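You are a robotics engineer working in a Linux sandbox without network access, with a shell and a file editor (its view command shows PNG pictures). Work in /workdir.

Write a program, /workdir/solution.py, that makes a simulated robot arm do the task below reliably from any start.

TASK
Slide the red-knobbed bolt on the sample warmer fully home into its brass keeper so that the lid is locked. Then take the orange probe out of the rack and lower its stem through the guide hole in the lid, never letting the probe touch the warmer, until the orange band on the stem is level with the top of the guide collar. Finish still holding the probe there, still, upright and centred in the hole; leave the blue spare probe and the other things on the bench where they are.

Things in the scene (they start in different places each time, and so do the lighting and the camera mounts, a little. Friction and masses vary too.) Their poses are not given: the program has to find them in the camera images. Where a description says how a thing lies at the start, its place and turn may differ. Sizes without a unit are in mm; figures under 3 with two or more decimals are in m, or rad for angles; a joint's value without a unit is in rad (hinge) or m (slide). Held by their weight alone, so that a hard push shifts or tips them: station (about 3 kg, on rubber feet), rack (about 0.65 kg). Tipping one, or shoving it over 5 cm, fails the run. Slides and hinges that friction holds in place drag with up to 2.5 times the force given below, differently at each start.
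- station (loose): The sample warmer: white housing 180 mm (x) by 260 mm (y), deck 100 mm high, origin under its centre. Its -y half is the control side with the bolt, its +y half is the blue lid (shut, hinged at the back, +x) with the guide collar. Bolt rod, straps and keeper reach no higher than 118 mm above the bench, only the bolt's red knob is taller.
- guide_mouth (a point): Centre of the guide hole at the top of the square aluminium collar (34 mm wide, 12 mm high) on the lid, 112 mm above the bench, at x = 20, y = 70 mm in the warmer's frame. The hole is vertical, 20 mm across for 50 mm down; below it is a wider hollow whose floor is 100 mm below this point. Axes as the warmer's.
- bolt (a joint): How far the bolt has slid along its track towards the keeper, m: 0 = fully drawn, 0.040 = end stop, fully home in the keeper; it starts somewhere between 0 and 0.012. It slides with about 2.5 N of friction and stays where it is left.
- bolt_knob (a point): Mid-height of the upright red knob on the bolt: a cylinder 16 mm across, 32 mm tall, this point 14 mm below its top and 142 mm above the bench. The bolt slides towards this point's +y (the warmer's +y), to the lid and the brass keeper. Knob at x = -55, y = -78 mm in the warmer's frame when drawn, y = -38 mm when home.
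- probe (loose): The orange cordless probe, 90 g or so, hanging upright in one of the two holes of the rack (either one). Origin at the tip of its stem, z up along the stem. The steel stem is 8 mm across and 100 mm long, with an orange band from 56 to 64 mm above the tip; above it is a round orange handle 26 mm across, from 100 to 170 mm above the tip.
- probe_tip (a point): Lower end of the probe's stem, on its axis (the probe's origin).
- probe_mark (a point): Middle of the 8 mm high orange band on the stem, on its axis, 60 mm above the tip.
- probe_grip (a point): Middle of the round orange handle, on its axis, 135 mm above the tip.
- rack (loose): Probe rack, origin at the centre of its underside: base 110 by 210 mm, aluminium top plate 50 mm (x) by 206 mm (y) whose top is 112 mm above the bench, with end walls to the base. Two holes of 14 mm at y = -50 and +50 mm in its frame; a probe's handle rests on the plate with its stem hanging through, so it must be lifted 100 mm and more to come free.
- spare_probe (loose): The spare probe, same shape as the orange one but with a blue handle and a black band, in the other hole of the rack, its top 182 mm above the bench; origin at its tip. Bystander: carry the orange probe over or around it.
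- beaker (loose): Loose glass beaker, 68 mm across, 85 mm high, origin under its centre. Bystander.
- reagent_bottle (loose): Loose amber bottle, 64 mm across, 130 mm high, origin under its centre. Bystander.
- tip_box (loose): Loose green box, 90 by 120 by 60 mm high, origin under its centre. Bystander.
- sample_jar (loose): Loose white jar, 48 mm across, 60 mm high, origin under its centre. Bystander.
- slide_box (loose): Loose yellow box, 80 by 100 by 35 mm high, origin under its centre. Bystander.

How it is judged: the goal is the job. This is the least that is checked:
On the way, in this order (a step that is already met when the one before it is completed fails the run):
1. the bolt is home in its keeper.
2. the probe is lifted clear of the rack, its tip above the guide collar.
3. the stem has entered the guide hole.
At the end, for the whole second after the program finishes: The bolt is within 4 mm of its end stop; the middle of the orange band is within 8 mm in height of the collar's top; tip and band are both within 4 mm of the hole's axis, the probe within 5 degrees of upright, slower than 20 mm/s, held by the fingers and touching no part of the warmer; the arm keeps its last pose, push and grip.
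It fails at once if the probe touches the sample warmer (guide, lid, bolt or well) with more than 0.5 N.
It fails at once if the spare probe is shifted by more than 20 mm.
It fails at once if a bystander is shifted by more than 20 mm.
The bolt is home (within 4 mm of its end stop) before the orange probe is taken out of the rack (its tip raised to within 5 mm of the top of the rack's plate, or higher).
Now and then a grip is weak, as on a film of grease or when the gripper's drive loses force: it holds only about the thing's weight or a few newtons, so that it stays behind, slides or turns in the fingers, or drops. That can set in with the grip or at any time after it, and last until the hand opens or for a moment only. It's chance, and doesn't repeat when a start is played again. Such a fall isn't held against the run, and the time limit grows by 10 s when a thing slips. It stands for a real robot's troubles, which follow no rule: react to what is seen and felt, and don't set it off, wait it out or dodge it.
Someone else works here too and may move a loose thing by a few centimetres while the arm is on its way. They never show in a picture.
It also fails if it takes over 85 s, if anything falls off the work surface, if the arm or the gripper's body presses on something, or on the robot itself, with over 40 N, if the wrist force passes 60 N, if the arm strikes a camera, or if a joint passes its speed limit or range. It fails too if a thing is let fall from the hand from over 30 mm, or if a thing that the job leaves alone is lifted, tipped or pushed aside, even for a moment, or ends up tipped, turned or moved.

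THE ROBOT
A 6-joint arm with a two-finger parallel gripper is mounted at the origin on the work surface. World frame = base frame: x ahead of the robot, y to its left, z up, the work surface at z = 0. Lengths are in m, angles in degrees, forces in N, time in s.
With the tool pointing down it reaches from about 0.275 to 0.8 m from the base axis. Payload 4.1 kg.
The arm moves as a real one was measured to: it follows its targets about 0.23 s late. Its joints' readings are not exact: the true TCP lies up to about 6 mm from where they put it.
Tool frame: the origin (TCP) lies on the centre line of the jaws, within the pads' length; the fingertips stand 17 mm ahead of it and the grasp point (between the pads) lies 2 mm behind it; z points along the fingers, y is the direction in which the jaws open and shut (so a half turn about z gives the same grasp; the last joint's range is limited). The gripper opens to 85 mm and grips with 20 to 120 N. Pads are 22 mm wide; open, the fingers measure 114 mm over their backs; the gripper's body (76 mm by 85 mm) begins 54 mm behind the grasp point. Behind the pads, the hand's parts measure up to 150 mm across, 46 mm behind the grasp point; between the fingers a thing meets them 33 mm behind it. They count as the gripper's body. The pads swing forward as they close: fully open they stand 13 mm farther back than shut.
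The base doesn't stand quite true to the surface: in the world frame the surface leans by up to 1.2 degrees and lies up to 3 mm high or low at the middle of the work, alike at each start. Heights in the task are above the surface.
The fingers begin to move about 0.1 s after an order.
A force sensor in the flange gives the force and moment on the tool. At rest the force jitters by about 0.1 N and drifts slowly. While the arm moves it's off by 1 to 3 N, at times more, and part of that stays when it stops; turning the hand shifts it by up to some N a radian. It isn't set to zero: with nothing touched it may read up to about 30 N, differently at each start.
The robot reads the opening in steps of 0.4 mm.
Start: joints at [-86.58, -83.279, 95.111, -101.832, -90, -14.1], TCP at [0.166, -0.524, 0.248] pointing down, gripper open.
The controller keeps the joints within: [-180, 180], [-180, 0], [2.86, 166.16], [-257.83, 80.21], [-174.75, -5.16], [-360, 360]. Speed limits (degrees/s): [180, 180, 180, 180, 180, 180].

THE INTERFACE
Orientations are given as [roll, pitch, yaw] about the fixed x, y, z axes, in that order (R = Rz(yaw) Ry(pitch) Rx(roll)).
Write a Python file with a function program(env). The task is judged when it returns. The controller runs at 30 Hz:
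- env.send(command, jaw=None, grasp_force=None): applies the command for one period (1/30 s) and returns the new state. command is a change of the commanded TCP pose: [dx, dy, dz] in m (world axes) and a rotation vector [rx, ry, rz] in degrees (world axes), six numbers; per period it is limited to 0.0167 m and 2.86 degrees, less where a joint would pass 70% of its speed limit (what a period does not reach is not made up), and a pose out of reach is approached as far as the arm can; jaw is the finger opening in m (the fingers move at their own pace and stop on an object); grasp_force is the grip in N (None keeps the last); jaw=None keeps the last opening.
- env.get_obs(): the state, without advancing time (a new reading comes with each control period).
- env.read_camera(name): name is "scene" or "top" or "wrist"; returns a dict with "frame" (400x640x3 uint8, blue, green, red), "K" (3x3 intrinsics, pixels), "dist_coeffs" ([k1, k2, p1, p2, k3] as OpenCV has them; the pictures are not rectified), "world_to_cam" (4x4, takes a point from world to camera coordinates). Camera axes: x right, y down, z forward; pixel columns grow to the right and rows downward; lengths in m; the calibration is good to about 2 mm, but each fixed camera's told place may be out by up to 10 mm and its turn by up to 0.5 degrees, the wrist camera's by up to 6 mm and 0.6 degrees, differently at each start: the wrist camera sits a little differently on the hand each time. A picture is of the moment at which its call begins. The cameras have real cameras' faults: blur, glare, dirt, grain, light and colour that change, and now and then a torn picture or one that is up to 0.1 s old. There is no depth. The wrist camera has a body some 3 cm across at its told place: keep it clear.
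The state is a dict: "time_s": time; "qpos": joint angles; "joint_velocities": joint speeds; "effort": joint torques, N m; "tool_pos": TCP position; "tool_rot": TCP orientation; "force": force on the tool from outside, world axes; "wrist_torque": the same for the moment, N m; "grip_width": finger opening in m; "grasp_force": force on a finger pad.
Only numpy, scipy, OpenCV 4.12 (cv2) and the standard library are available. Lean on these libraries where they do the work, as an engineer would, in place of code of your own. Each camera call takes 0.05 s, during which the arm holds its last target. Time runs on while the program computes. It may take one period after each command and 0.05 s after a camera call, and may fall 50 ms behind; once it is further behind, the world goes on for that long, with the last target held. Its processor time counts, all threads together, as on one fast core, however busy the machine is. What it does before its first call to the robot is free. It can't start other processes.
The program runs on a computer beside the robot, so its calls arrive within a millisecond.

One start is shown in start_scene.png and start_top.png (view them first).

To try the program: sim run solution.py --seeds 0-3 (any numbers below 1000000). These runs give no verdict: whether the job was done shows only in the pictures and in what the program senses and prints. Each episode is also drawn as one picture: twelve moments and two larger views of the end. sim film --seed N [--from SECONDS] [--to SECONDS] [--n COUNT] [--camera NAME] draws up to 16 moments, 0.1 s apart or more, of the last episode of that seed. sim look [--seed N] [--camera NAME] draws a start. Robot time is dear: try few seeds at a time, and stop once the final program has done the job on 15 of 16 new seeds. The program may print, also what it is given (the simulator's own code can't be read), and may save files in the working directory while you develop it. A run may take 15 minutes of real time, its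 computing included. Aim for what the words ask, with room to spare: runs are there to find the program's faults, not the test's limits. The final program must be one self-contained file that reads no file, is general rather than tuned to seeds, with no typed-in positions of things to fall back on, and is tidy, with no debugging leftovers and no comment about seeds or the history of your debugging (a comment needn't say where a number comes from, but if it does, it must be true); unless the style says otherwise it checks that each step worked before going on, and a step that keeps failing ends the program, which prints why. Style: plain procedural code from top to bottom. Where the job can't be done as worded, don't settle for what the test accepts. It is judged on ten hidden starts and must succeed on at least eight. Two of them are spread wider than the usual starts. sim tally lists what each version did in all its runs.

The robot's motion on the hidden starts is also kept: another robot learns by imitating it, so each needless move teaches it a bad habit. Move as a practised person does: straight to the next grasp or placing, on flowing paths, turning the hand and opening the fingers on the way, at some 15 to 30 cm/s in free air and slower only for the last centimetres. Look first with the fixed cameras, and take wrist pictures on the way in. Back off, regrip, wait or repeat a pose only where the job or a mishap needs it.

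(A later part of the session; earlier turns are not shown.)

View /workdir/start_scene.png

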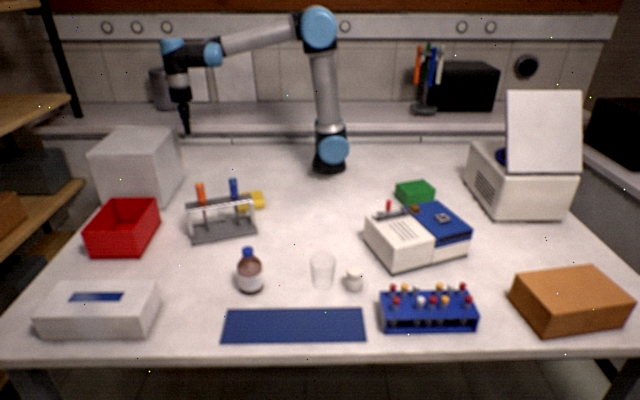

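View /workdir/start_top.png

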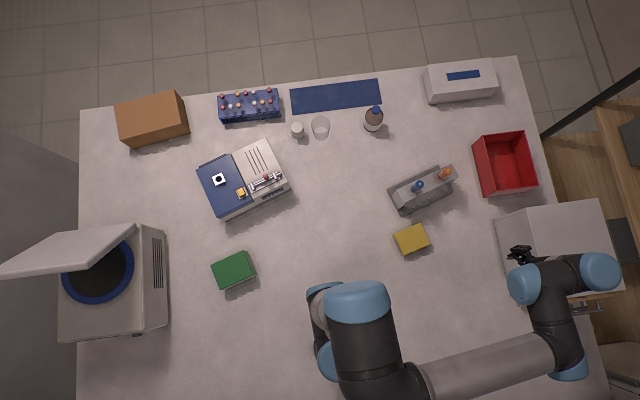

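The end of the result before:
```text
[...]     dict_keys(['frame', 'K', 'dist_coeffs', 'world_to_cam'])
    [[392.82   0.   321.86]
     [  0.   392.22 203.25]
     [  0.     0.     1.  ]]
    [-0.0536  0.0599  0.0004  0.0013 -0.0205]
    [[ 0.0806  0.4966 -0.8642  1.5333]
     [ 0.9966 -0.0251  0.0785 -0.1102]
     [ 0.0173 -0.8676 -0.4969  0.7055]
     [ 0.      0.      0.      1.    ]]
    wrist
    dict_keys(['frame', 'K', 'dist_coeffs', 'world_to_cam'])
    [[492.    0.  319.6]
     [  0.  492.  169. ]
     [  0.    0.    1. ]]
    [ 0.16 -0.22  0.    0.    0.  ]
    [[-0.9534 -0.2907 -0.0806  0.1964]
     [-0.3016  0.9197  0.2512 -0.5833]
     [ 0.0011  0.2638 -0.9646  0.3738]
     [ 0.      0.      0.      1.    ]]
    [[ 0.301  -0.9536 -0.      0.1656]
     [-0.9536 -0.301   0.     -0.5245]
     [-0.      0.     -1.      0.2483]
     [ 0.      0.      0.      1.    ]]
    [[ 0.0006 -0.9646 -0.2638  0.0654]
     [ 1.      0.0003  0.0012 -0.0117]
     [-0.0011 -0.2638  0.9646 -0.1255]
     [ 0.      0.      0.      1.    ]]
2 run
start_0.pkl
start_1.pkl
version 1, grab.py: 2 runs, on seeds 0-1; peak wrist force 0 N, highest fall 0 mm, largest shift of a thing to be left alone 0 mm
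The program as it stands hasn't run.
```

```bash
cd /workdir; cat > u.py <<'E'
import numpy as np,cv2,pickle
np.set_printoptions(precision=4,suppress=True,linewidth=160)
def proj(c,P):
    T=np.array(c['world_to_cam']);P=np.asarray(P,float)
    return cv2.projectPoints(P.reshape(-1,3),cv2.Rodrigues(T[:3,:3])[0],T[:3,3],np.array(c['K']),np.array(c['dist_coeffs']))[0].reshape(P.shape[:-1]+(2,))
def ortho(c,z,x0,x1,y0,y1,s):
    X,Y=np.meshgrid(np.arange(x1,x0,-s),np.arange(y1,y0,-s),indexing='ij')
    m=proj(c,np.dstack([X,Y,X*0+z])).astype('f4')
    return cv2.remap(c['frame'],m,None,cv2.INTER_CUBIC)
E
python3 -c "
from u import *
cv2.imwrite('m.png',np.vstack([ortho(pickle.load(open(f'd/start_{i}.pkl','rb'))['top'],.1,.3,.9,-.6,.6,.001) for i in (0,1)]))"
```

View /workdir/m.png

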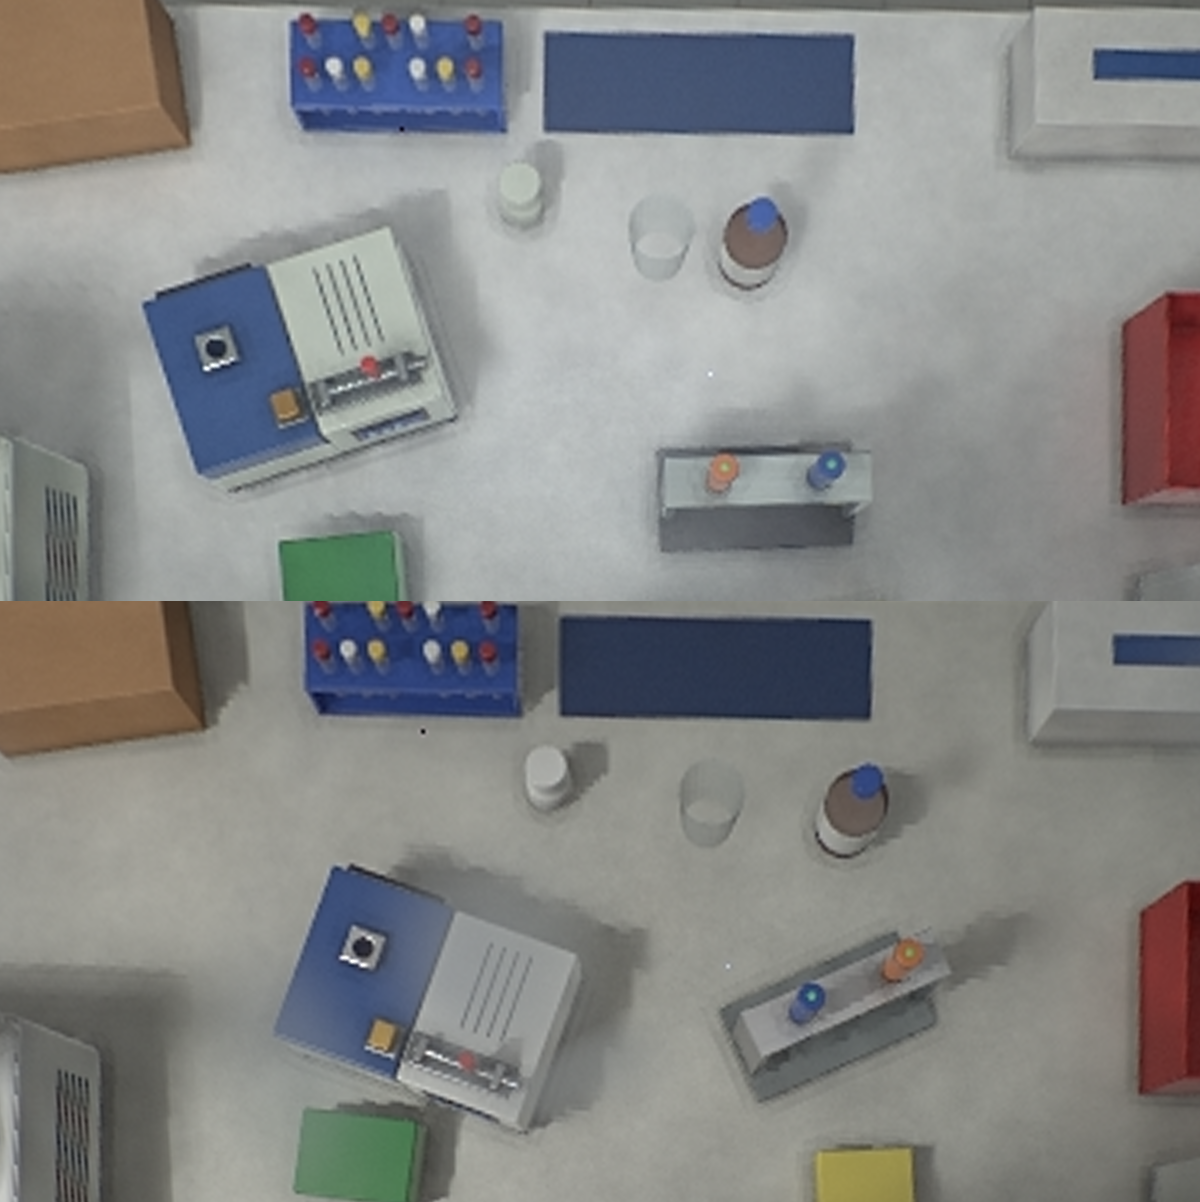

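```bash
cd /workdir; cat > rec.py <<'E'

import pickle as _pk
_prog=program
class _Rec:
    def __init__(s,e): s.e=e;s.st=[];s.im=[]
    def get_obs(s): return s.e.get_obs()
    def send(s,c,jaw=None,grasp_force=None):
        o=s.e.send(c,jaw=jaw,grasp_force=grasp_force); s.st.append(dict(o,cmd=np.array(c),jaw=jaw)); return o
    def read_camera(s,n):
        o=s.e.get_obs(); c=s.e.read_camera(n); s.im.append(dict(c,name=n,obs=o,after=s.e.get_obs())); return c
def program(env):
    r=_Rec(env); tag='%08d'%(abs(float(env.get_obs()['force'][0]))*1e7%1e8)
    try: _prog(r)
    finally:
        print('REC',tag); _pk.dump((r.st,r.im),open('d/r%s.pkl'%tag,'wb'))
E
cat > sv.py <<'E'
import numpy as np
from scipy.spatial.transform import Rotation as R
def program(env):
    o=env.get_obs(); cur=np.r_[o['tool_pos'],o['tool_rot'][2]]
    env.read_camera('top');env.read_camera('scene');env.read_camera('wrist')
    def go(p,yaw,T,jaw=None,pic=0):
        nonlocal cur
        a=cur.copy();b=np.r_[p,yaw];t0=env.get_obs()['time_s'];k=0
        while True:
            t=env.get_obs()['time_s']-t0+1/30;u=min(1,t/T);n=a+(b-a)*u**3*(10-15*u+6*u*u)
            d=n-cur; d/=max(1,np.linalg.norm(d[:3])/.0165,abs(d[3])/2.8)
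            env.send([*d[:3],0,0,d[3]],jaw=jaw);cur=cur+d;k+=1
            if pic and k%pic==0: env.read_camera('wrist')
            if t>T+.6:break
        env.read_camera('wrist'); print(cur,env.get_obs()['tool_pos'],env.get_obs()['force'])
    y=-20.5;Rw=R.from_euler('z',y,degrees=True);O=np.array([.5496,.234,0])-Rw.apply([.02,.07,0])
    W=lambda *p:O+Rw.apply(p)
    go(W(-.02,-.07,.28),y,4.5,pic=10)
    go(W(-.055,-.07,.23),y,1,jaw=.04)
    go(W(-.055,-.1,.19),y,1,jaw=0.)
    go(W(-.055,-.04,.19),y,1,jaw=.016)
    go(W(.02,.07,.29),y,1.2,jaw=.026)
    go(W(.02,.07,.20),y,1,jaw=.085)
    go(W(.02,.07,.29),y+40,1.2)
    go([.524,-.2885,.29],-20,3)
    go([.524,-.2885,.22],-20,1)
    go([.524,-.2885,.165],-20,1)
E
cat sv.py rec.py > t.py; sim run t.py --seeds 0
```

```text
seed 0: ran (23.95 s, 0.05 s of it while the program computed)
  peaks (forces smoothed over 0.04 s; joint_speed as a share of its limit): {'wrist_N': 0.91, 'joint_speed': 0.31}
  printed:
    [  0.46310408   0.11687419   0.28       -20.5       ] [0.46310065 0.11685896 0.28001551] [ -6.80221034   3.06655333 -10.18550303]
    [  0.43032055   0.12913145   0.23       -20.5       ] [0.43033187 0.12911928 0.23001706] [-6.45905381  3.98358469 -9.89384788]
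    [  0.41981433   0.10103128   0.19       -20.5       ] [0.41982489 0.10103635 0.19002306] [-6.40238131  3.3305193  -9.69432657]
    [  0.44082677   0.15723161   0.19       -20.5       ] [0.44081186 0.15719158 0.18999804] [-6.41981337  2.90222246 -9.66793302]
    [  0.5496   0.234    0.29   -20.5   ] [0.54956873 0.2339488  0.28997991] [ -6.04443305   3.25597575 -10.47741029]
    [  0.5496   0.234    0.2    -20.5   ] [0.54961295 0.23399215 0.20005529] [-6.65937997  3.38748447 -9.78195247]
    [ 0.5496  0.234   0.29   19.5   ] [0.54960005 0.23398673 0.28994908] [ -9.8381465   -3.67089499 -10.56672352]
    [  0.524   -0.2885   0.29   -20.    ] [ 0.52401537 -0.28849193  0.2900055 ] [ -6.24239695   3.48423759 -10.12399697]
    [  0.524   -0.2885   0.22   -20.    ] [ 0.52399655 -0.28853853  0.22004233] [-6.18572948  3.64619003 -9.69561585]
    [  0.524   -0.2885   0.165  -20.    ] [ 0.52400544 -0.2885112   0.16503248] [-6.42186433  3.74439502 -9.811503  ]
    REC 32479622
seed 0 drawn, picture: /workdir/pics/film_3_0.png
1 run
```

```bash
cd /workdir; python3 -c "
from u import *
st,im=pickle.load(open('d/r32479622.pkl','rb'));print(len(im))
f=[i['frame'] for i in im]
cv2.imwrite('m.png',np.vstack([np.hstack(f[i:i+2]) for i in range(len(f)-10,len(f),2)]))
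cv2.imwrite('m2.png',np.vstack([np.hstack(f[i:i+2]) for i in range(6,14,2)]))
c=st[0]['tool_pos'].copy()
for s in st[:100]:
  c+=s['cmd'][:3]
  if s['time_s']>2.2:print(round(s['time_s'],3),c,s['tool_pos'],s['joint_velocities'][0],s['force'])
for i in im[5:9]:print(i['obs']['time_s'],i['after']['time_s'],i['obs']['tool_pos'],i['after']['tool_pos'],(i['world_to_cam']@np.r_[i['obs']['tool_pos'],1]))
"; python3 -c "import matplotlib"
```

View /workdir/m.png

View /workdir/m2.png

```text
26
2.233 [ 0.2938 -0.2482  0.262 ] [ 0.2672 -0.3088  0.2593] 31.18554089050174 [-0.8209  6.2293 -9.7145]
2.267 [ 0.2979 -0.2394  0.2624] [ 0.2713 -0.3002  0.2598] 32.72551999517303 [-0.94    6.3667 -9.2761]
2.3 [ 0.302  -0.2305  0.2628] [ 0.2756 -0.2913  0.2602] 33.950377175081826 [-0.8119  7.0359 -9.2987]
2.333 [ 0.3061 -0.2216  0.2633] [ 0.2798 -0.2824  0.2606] 34.87414035438082 [ -0.3844   7.3928 -10.0535]
2.367 [ 0.3102 -0.2127  0.2637] [ 0.284  -0.2735  0.2611] 35.769388372032346 [ -1.6712   5.8242 -10.6366]
2.4 [ 0.3144 -0.2038  0.2642] [ 0.2882 -0.2646  0.2615] 36.627888120737616 [ -1.0283   5.7483 -10.9844]
2.483 [ 0.3213 -0.1888  0.2649] [ 0.2985 -0.2426  0.2626] 35.267958027769026 [ -1.3226   6.4116 -10.5603]
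2.517 [ 0.3282 -0.1739  0.2656] [ 0.302  -0.2347  0.2629] 32.98995893100567 [ -2.2494   5.5108 -10.262 ]
2.55 [ 0.3329 -0.1638  0.2661] [ 0.3055 -0.227   0.2632] 35.61780313202529 [ -2.2036   4.8518 -10.1566]
2.583 [ 0.337  -0.155   0.2666] [ 0.3094 -0.2188  0.2636] 39.86780218365974 [-2.3861  5.0661 -9.8956]
2.617 [ 0.341  -0.1463  0.267 ] [ 0.3137 -0.2099  0.2641] 42.702926478554474 [ -2.2314   5.178  -10.3597]
2.65 [ 0.3451 -0.1375  0.2674] [ 0.318  -0.2007  0.2645] 44.211236742396956 [ -1.795    5.3818 -10.1169]
2.683 [ 0.3491 -0.1289  0.2679] [ 0.3224 -0.1915  0.2649] 45.03257204474533 [ -2.4464   5.445  -11.0631]
2.717 [ 0.3531 -0.1203  0.2683] [ 0.3268 -0.1822  0.2654] 45.34339203482764 [ -1.9367   7.3888 -11.4465]
2.75 [ 0.357  -0.1118  0.2687] [ 0.331  -0.1731  0.2658] 45.468198963798336 [ -1.7385   6.5839 -11.2507]
2.783 [ 0.361  -0.1033  0.2691] [ 0.3353 -0.164   0.2663] 45.59185807197452 [ -1.0878   5.6484 -11.8557]
2.867 [ 0.3679 -0.0884  0.2699] [ 0.3454 -0.1419  0.2673] 41.76962728858027 [-2.2572  5.4571 -9.6959]
2.9 [ 0.3743 -0.0745  0.2706] [ 0.3488 -0.1342  0.2677] 38.55916102910703 [-2.4742  4.657  -9.5912]
2.933 [ 0.378  -0.0665  0.271 ] [ 0.3523 -0.1266  0.268 ] 40.68132554645728 [-3.2511  5.3358 -9.8333]
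2.967 [ 0.3817 -0.0587  0.2713] [ 0.356  -0.1185  0.2685] 43.902313717865304 [-3.0659  5.2943 -9.4357]
3.0 [ 0.3853 -0.0509  0.2717] [ 0.36   -0.11    0.2689] 45.23884619783128 [-4.1983  3.1091 -9.5956]
3.033 [ 0.3888 -0.0433  0.2721] [ 0.364  -0.1013  0.2693] 45.37777177397172 [-2.8102  4.3803 -8.407 ]
3.067 [ 0.3923 -0.0358  0.2725] [ 0.3681 -0.0928  0.2698] 44.911620074590715 [-3.6975  5.6905 -9.7443]
3.1 [ 0.3957 -0.0285  0.2728] [ 0.372  -0.0843  0.2702] 44.13479448898188 [-2.7822  6.2538 -9.4952]
3.133 [ 0.399  -0.0213  0.2732] [ 0.3758 -0.0759  0.2706] 43.20677178490776 [ -4.0452   4.938  -10.0705]
3.167 [ 0.4023 -0.0142  0.2735] [ 0.3796 -0.0677  0.2711] 42.19542393138994 [ -4.4375   4.9976 -10.8697]
3.25 [0.4092 0.0007 0.2743] [ 0.3885 -0.0482  0.272 ] 36.81369245837047 [-3.6463  5.2581 -9.4978]
3.283 [0.4131 0.0091 0.2747] [ 0.3915 -0.0413  0.2724] 33.79013910367569 [ -4.0249   4.3099 -10.3104]
3.317 [0.416  0.0154 0.275 ] [ 0.3945 -0.0345  0.2727] 35.084199696545674 [ -3.9855   2.6898 -10.1164]
3.35 [0.4189 0.0215 0.2753] [ 0.3977 -0.0275  0.2731] 36.057178602644136 [-5.1446  2.9159 -9.8336]
3.383 [0.4216 0.0274 0.2756] [ 0.4011 -0.0203  0.2735] 35.8247154981692 [ -4.8271   4.3729 -10.6303]
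3.417 [0.4243 0.0331 0.2759] [ 0.4044 -0.0132  0.2738] 35.019102691968754 [-5.9182  4.1433 -9.4925]
3.45 [0.4269 0.0387 0.2762] [ 0.4076 -0.0062  0.2742] 33.970500595024504 [-5.2726  4.5816 -8.9111]
3.483 [0.4293 0.0441 0.2764] [0.4107 0.0007 0.2745] 32.66269701215313 [ -4.8779   5.5122 -10.471 ]
3.517 [0.4317 0.0492 0.2767] [0.4137 0.0073 0.2749] 31.381101721569117 [ -4.4769   4.9671 -10.9257]
3.55 [0.434  0.0542 0.2769] [0.4166 0.0138 0.2752] 30.00843130406222 [ -4.7471   3.6004 -11.0324]
3.633 [0.4394 0.0657 0.2775] [0.4234 0.0288 0.2759] 25.090888282039426 [ -5.6391   4.5572 -11.4812]
3.667 [0.4414 0.07   0.2777] [0.4257 0.034  0.2762] 22.993613055506703 [ -5.9874   3.9672 -10.24  ]
3.7 [0.4432 0.074  0.2779] [0.428  0.0391 0.2764] 23.49084702612026 [-5.5913  3.3594 -9.8981]
3.733 [0.445  0.0779 0.2781] [0.4304 0.0443 0.2766] 23.26963505653572 [ -5.5624   4.0528 -10.1747]
3.767 [0.4467 0.0815 0.2783] [0.4327 0.0494 0.2769] 22.541044263170654 [-5.3717  3.3443 -9.5985]
3.8 [0.4483 0.085  0.2784] [0.435  0.0544 0.2771] 21.56008404578462 [-5.2503  3.5379 -9.5289]
3.833 [0.4498 0.0882 0.2786] [0.4372 0.0592 0.2774] 20.451543035862315 [-5.1862  3.7012 -9.5677]
3.867 [0.4512 0.0912 0.2788] [0.4392 0.0638 0.2776] 19.310868467636716 [ -5.253    4.2581 -10.5628]
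3.9 [0.4526 0.0941 0.2789] [0.4412 0.0682 0.2778] 18.22977094048829 [ -5.5778   3.475  -10.9996]
3.933 [0.4538 0.0967 0.279 ] [0.4431 0.0724 0.278 ] 17.161759406268686 [ -6.6304   4.4384 -10.8623]
1.25 1.3 [ 0.1823 -0.4887  0.2501] [ 0.1849 -0.4832  0.2504] [0.0115 0.03   0.1383 1.    ]
1.6333 1.6833 [ 0.2074 -0.4355  0.253 ] [ 0.2116 -0.4265  0.2535] [0.0115 0.03   0.1383 1.    ]
2.0167 2.0667 [ 0.2438 -0.3585  0.257 ] [ 0.2494 -0.3467  0.2575] [0.0115 0.03   0.1383 1.    ]
2.4 2.45 [ 0.2882 -0.2646  0.2615] [ 0.2945 -0.2512  0.2621] [0.0115 0.03   0.1383 1.    ]
Traceback (most recent call last):
  File "<string>", line 1, in <module>
    import matplotlib
ModuleNotFoundError: No module named 'matplotlib'
```

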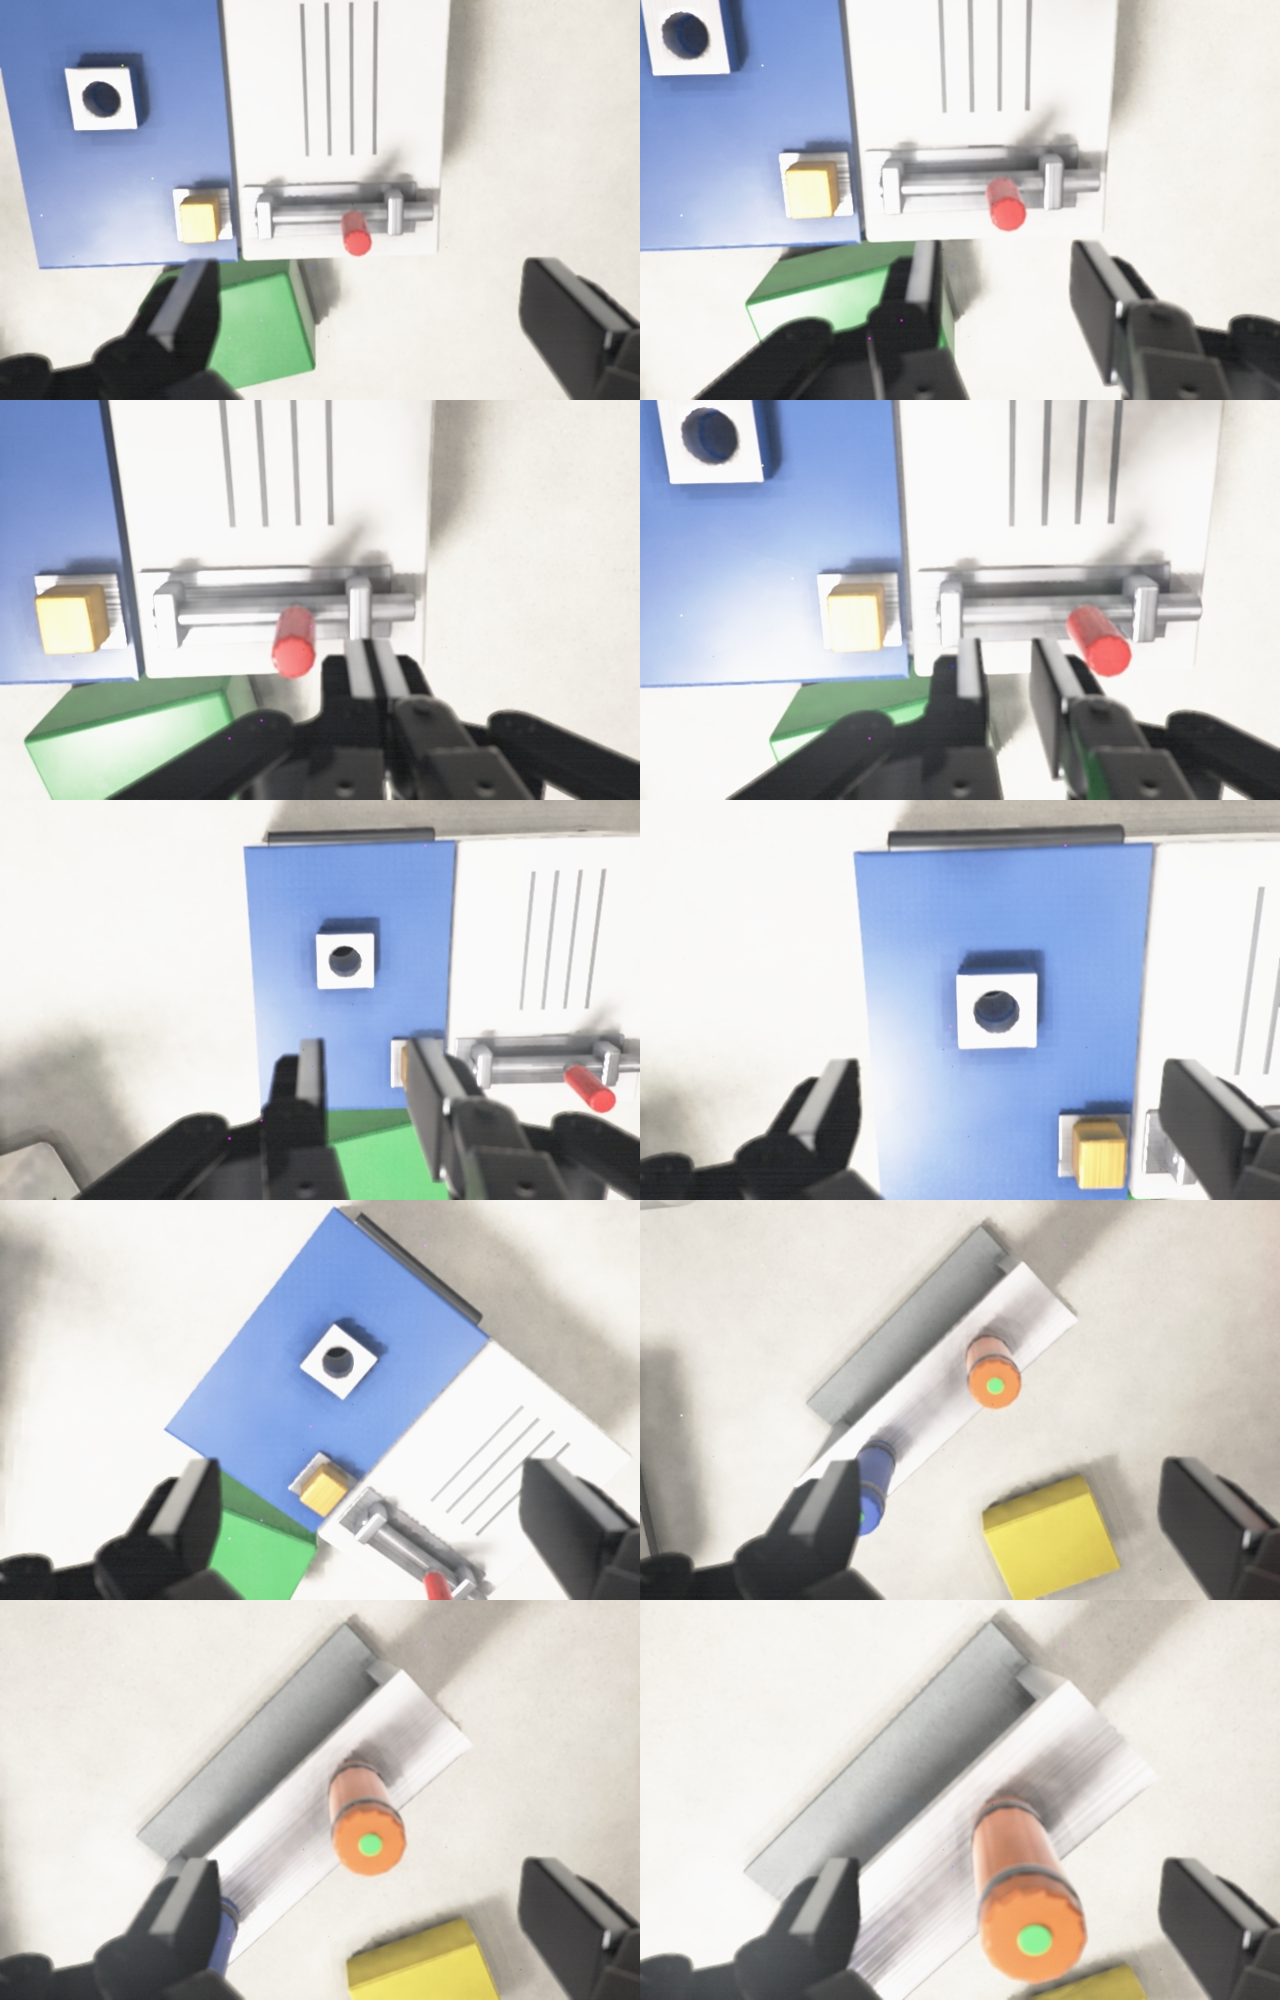

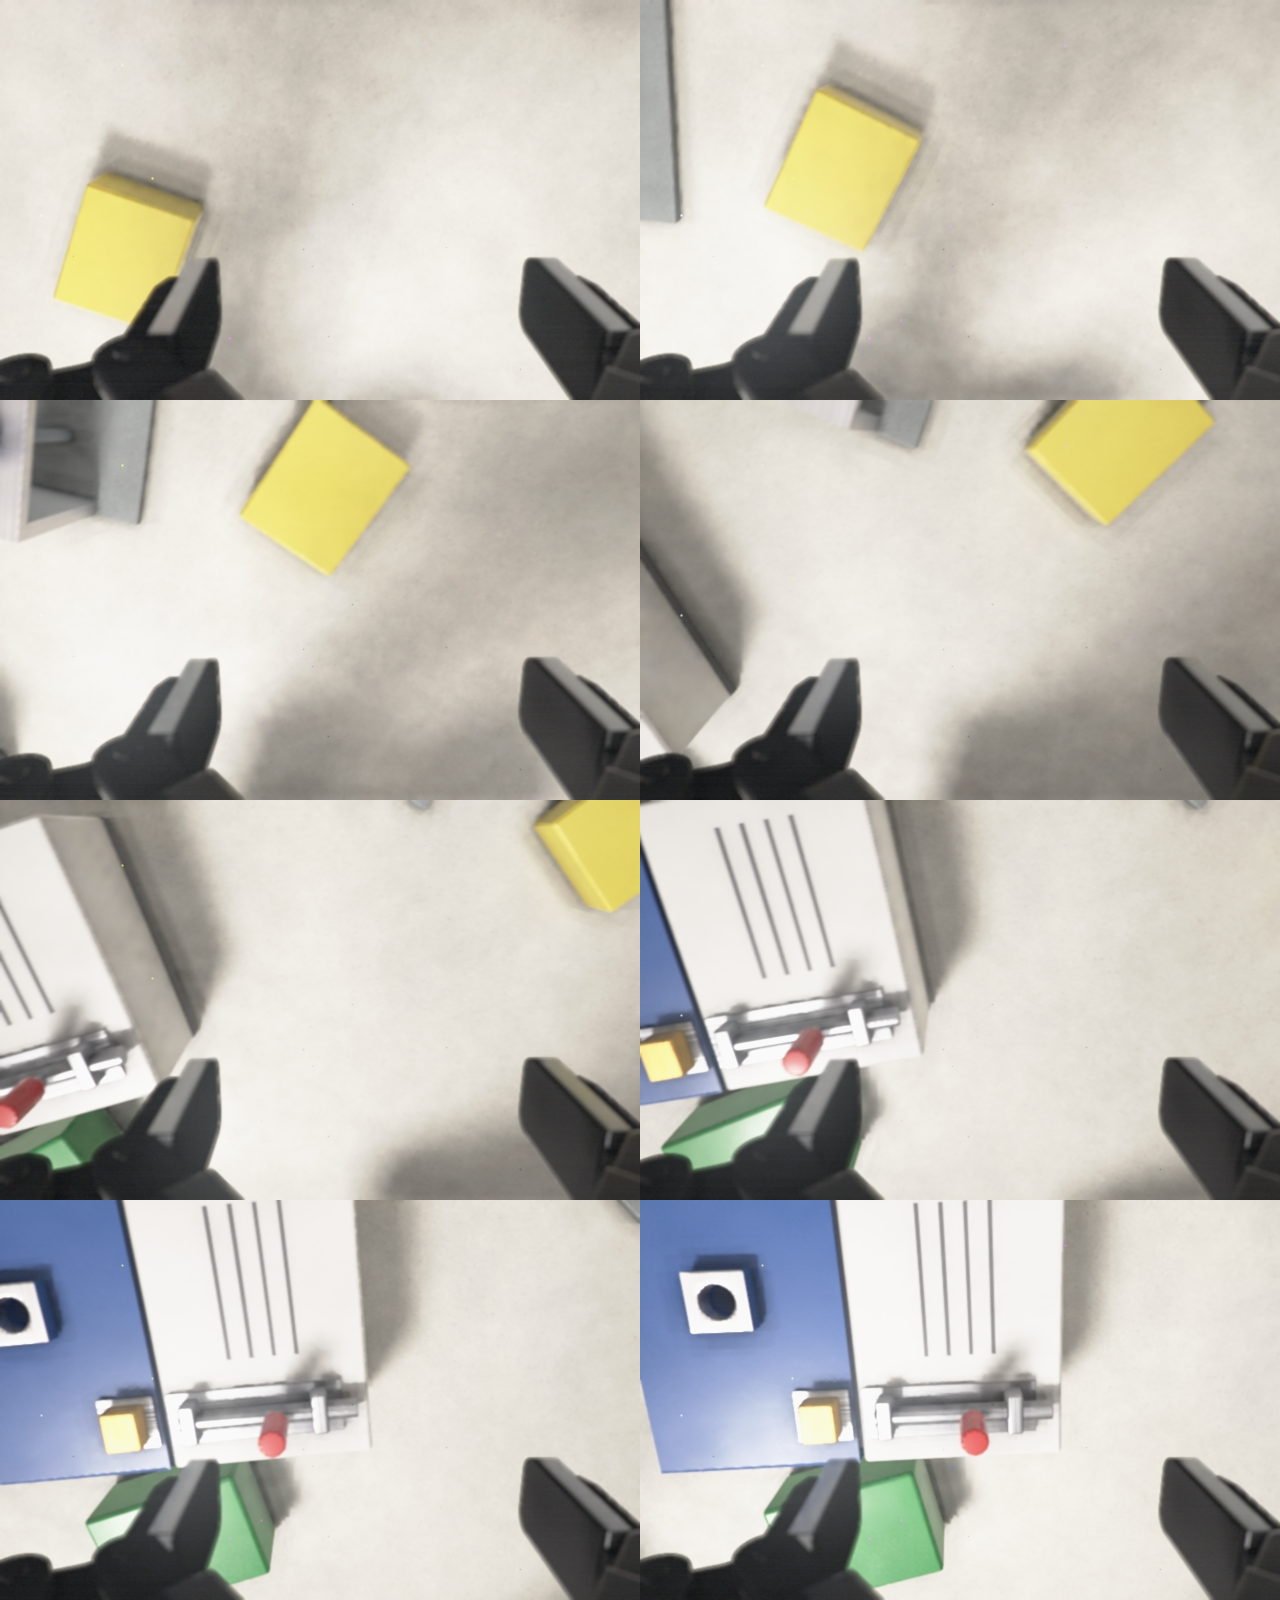

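```bash
cd /workdir; mkdir -p lk; for s in $(seq 0 39); do for c in wrist top; do p=$(sim look --seed $s --camera $c | sed 's/picture: //'); cp $p lk/${c}_$s.png; done; done; python3 -c "
import cv2,numpy as np
f=[cv2.imread(f'lk/wrist_{i}.png')[180:360,100:640] for i in range(24)]
cv2.imwrite('m.png',np.vstack([np.hstack(f[i:i+3]) for i in range(0,24,3)]))
f=[cv2.imread(f'lk/top_{i}.png')[70:290,140:520] for i in range(8,40)]
cv2.imwrite('m2.png',np.vstack([np.hstack(f[i:i+4]) for i in range(0,32,4)]))"
```

View /workdir/m.png

View /workdir/m2.png

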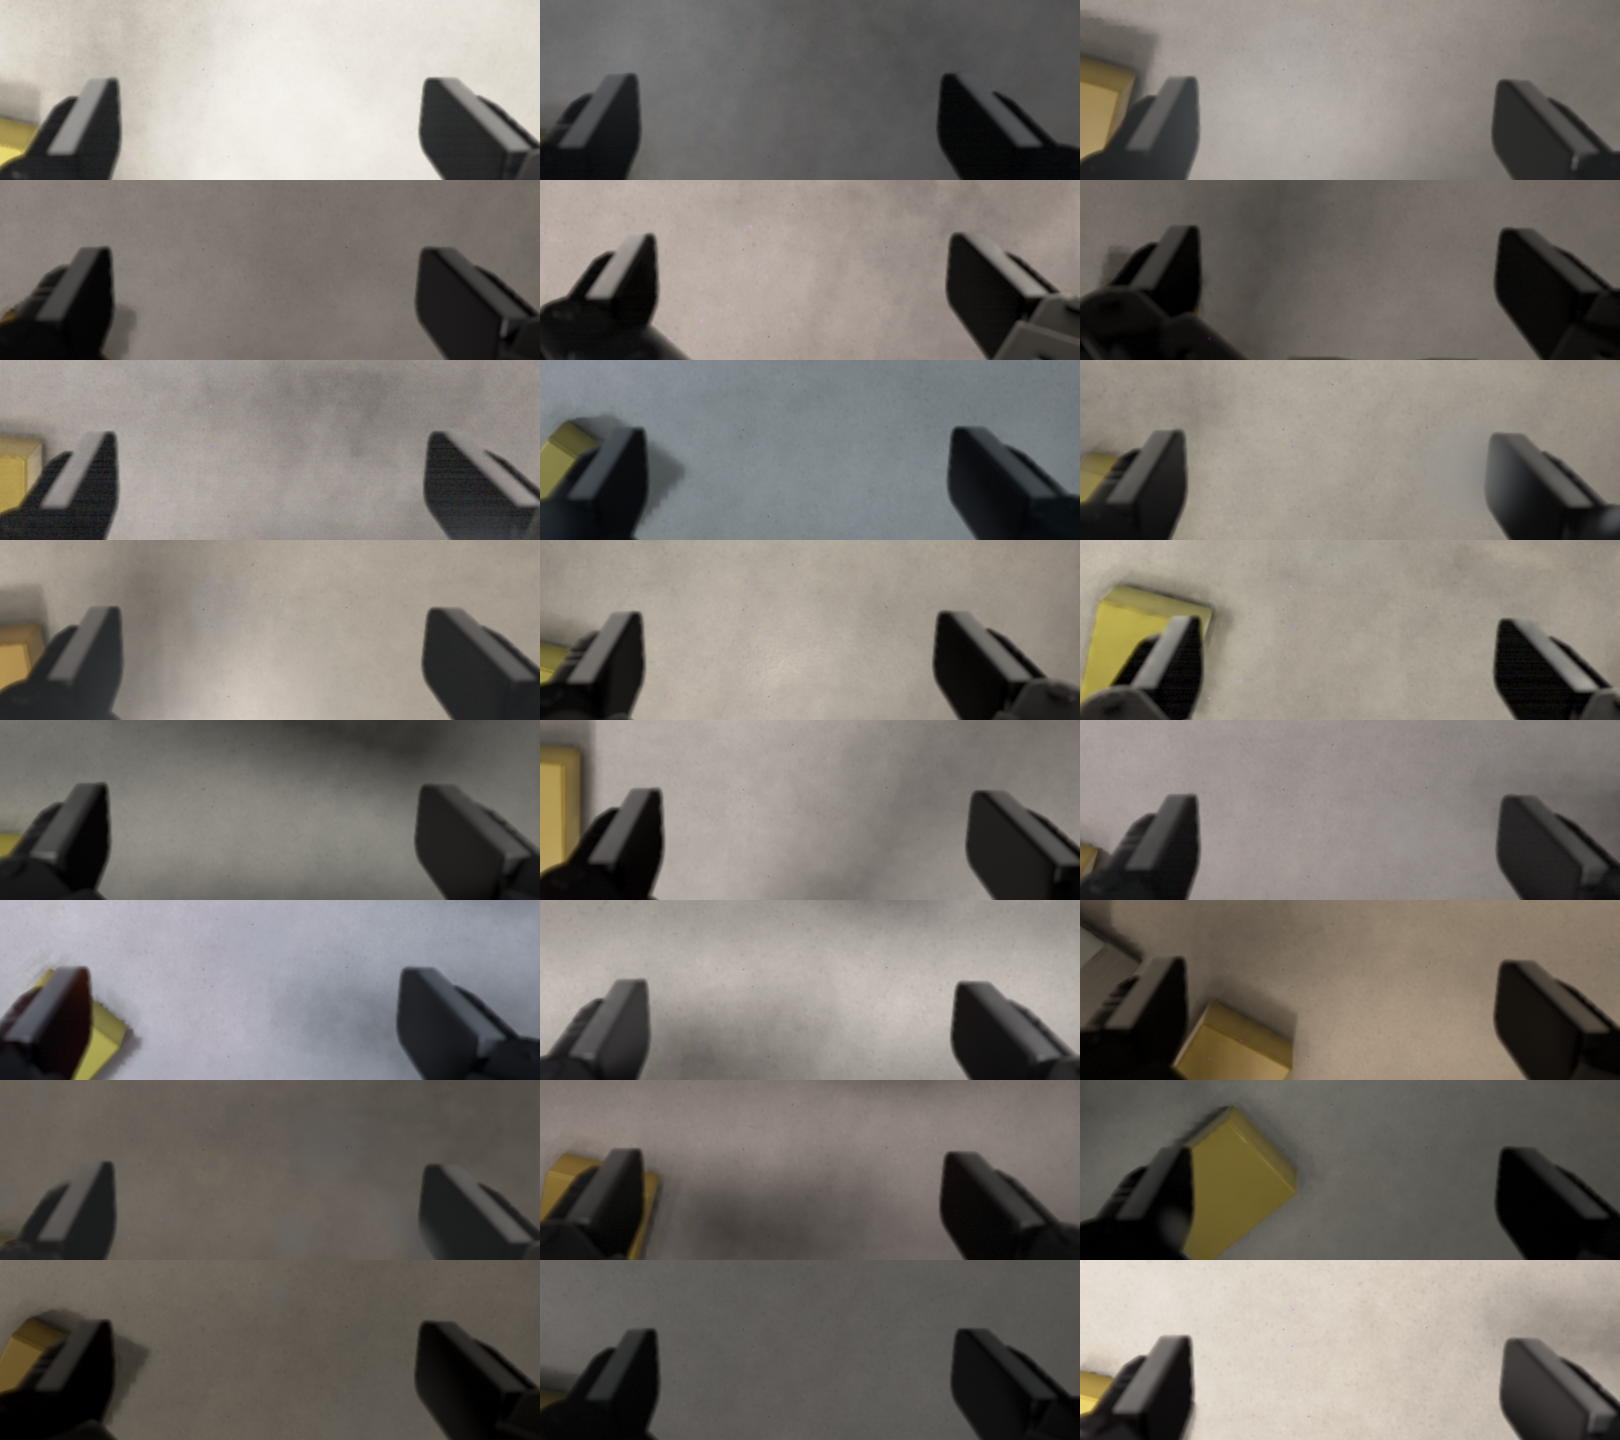

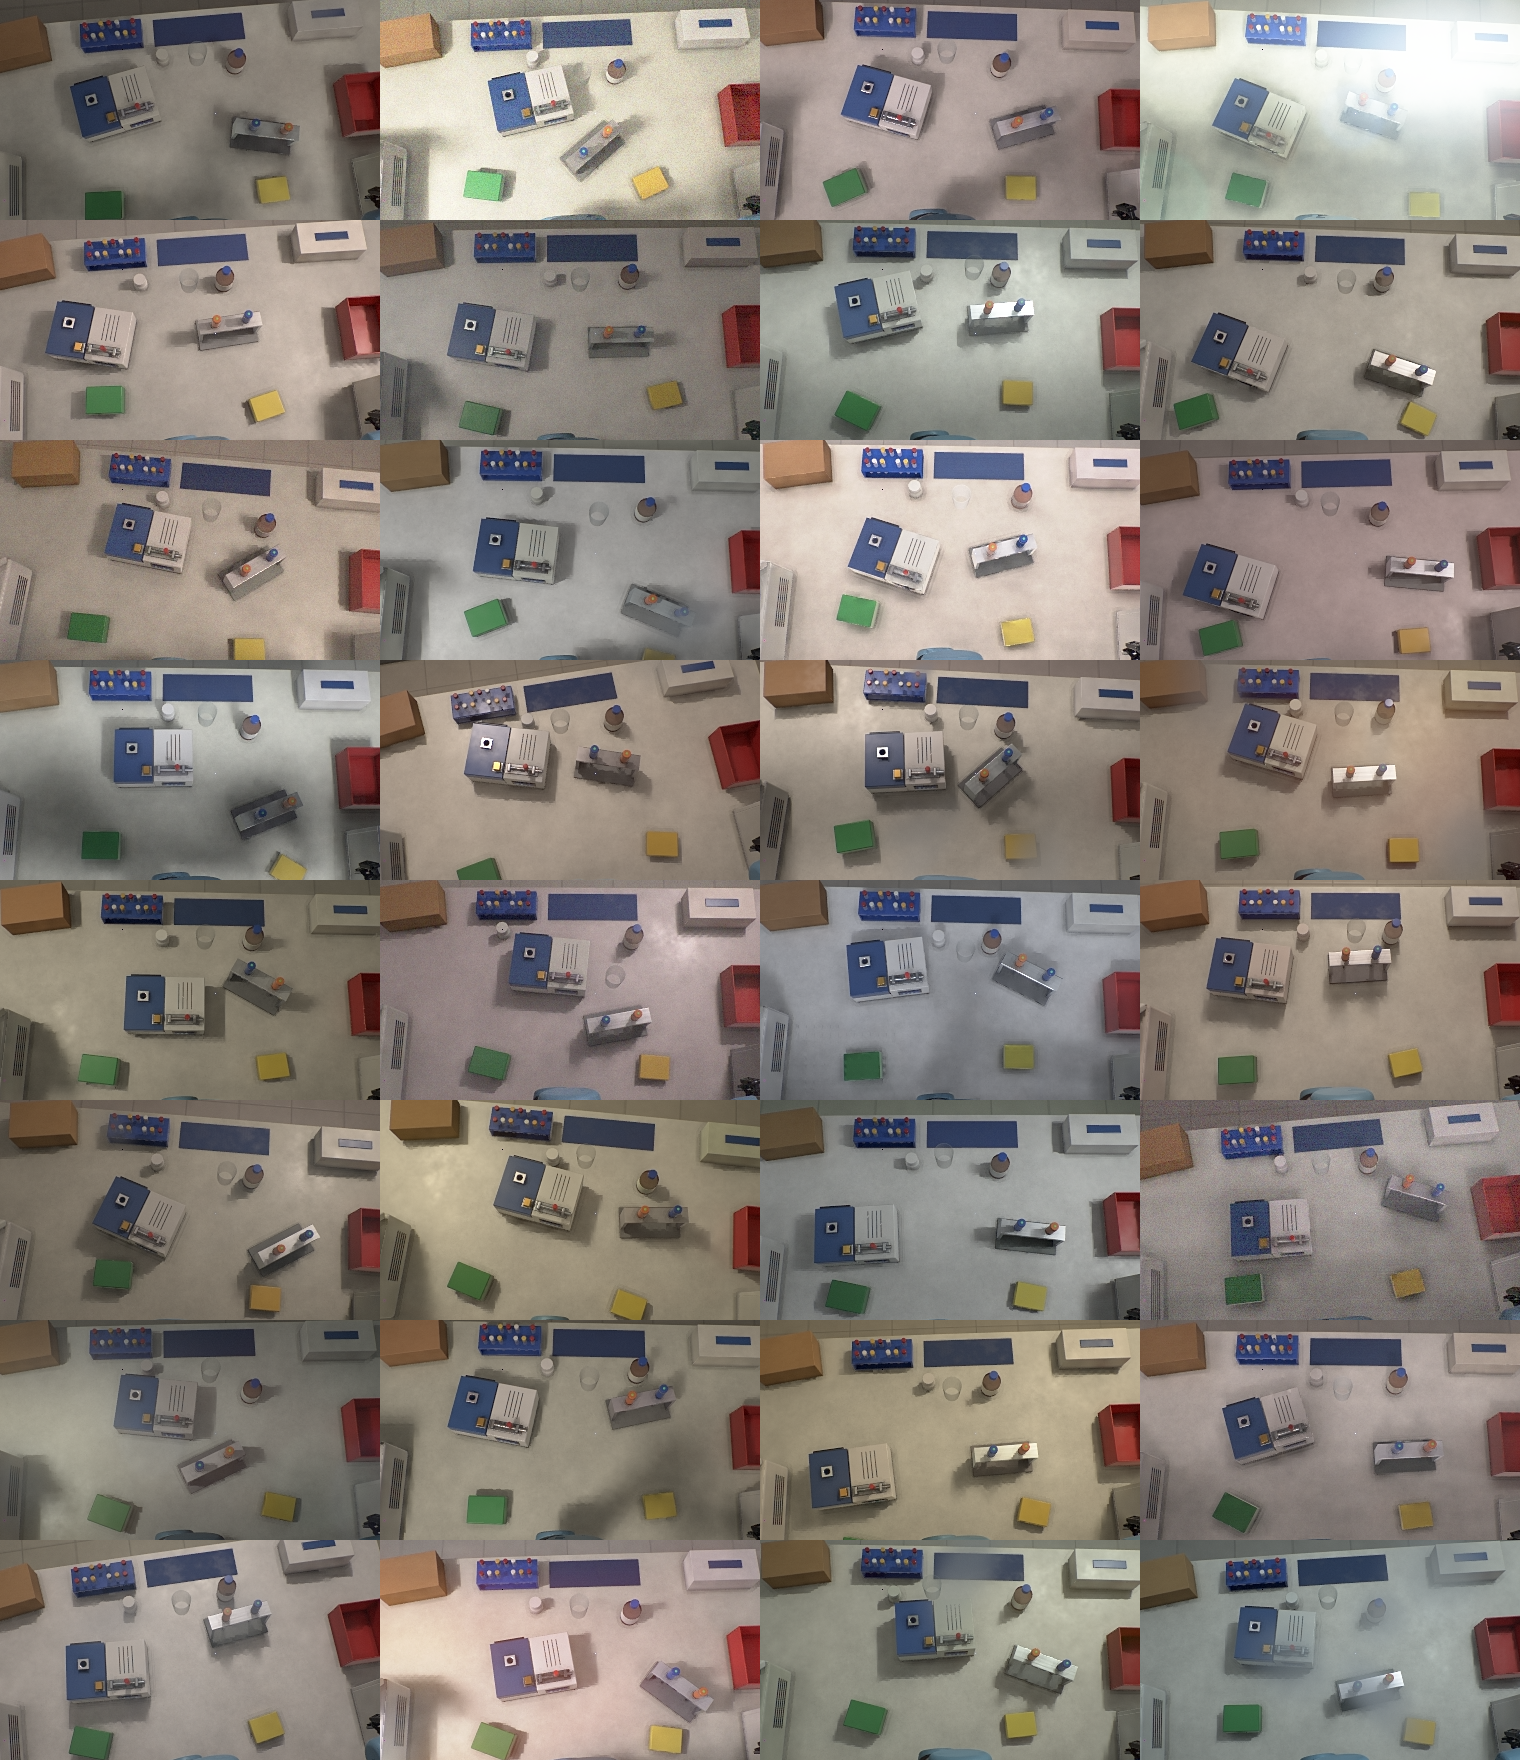

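```bash
cd /workdir; for s in $(seq 40 109); do p=$(sim look --seed $s --camera wrist | sed 's/picture: //'); cp $p lk/wrist_$s.png; done; cat > fm.py <<'E'
from u import *
N=110
f=[cv2.imread(f'lk/wrist_{i}.png') for i in range(N)]
def prep(a):
    g=a[...,1].astype('f4'); return np.clip(g/np.median(g[200:330,235:500]),0,.9)
ref=prep(f[10]); mask=np.zeros((400,640),'u1'); mask[235:325,175:235]=1; mask[235:330,480:560]=1
for it in range(2):
  Ws=[];A=[]
  for a in f:
    g=prep(a); r=cv2.matchTemplate(g[190:380,430:620],ref[235:330,480:560],cv2.TM_CCOEFF_NORMED); l=cv2.minMaxLoc(r)[3]
    W=np.float32([[1,0,-(l[0]-50)],[0,1,-(l[1]-45)]])
    cc,W=cv2.findTransformECC(g,ref,W,cv2.MOTION_AFFINE,(3,100,1e-5),mask,3); W=cv2.invertAffineTransform(W); Ws.append(W)
  Ws=np.array(Ws); M=np.vstack([Ws.mean(0),[0,0,1]])
  avg=np.mean([cv2.warpAffine(prep(a),W@np.linalg.inv(M),(640,400),flags=cv2.WARP_INVERSE_MAP|1) for a,W in zip(f,Ws)],0)
  P=Ws@np.array([[200,500],[265,265],[1,1]]); print(P.mean(0),P.std(0),(P[...,1]-P[...,0]).std(0),np.ptp(P,axis=0))
  break
np.save('avg.npy',avg)
st,im=pickle.load(open('d/r32479622.pkl','rb'));c=im[2]
from scipy.spatial.transform import Rotation as R
o=c['obs'];T=np.eye(4);T[:3,:3]=R.from_euler('xyz',o['tool_rot'],degrees=True).as_matrix();T[:3,3]=o['tool_pos']
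c['world_to_cam']=c['world_to_cam']@T
S=6;big=cv2.cvtColor(cv2.resize((avg*255).astype('u1'),None,fx=S,fy=S,interpolation=cv2.INTER_CUBIC),8)
for s in(-1,1):
  for x in(-11,-7,7,11):
    for z in(4,0,-10,-20,-33.5):
      p=proj(c,np.array([x,s*42.66,z])/1e3);cv2.circle(big,tuple(((p+.5)*S).astype(int)),3,(0,0,255) if abs(x)==11 else (0,255,0),-1)
cv2.imwrite('m.png',np.hstack([big[220*S:400*S,110*S:230*S],big[220*S:400*S,490*S:640*S]]))
E
python3 fm.py
```

View /workdir/m.png

```text
[[209.9607 518.2202]
 [258.5185 258.9627]] [[ 9.1384  9.6361]
 [ 9.8974 10.2481]] [6.082 3.604] [[52.5036 43.4562]
 [43.0298 42.6598]]
```

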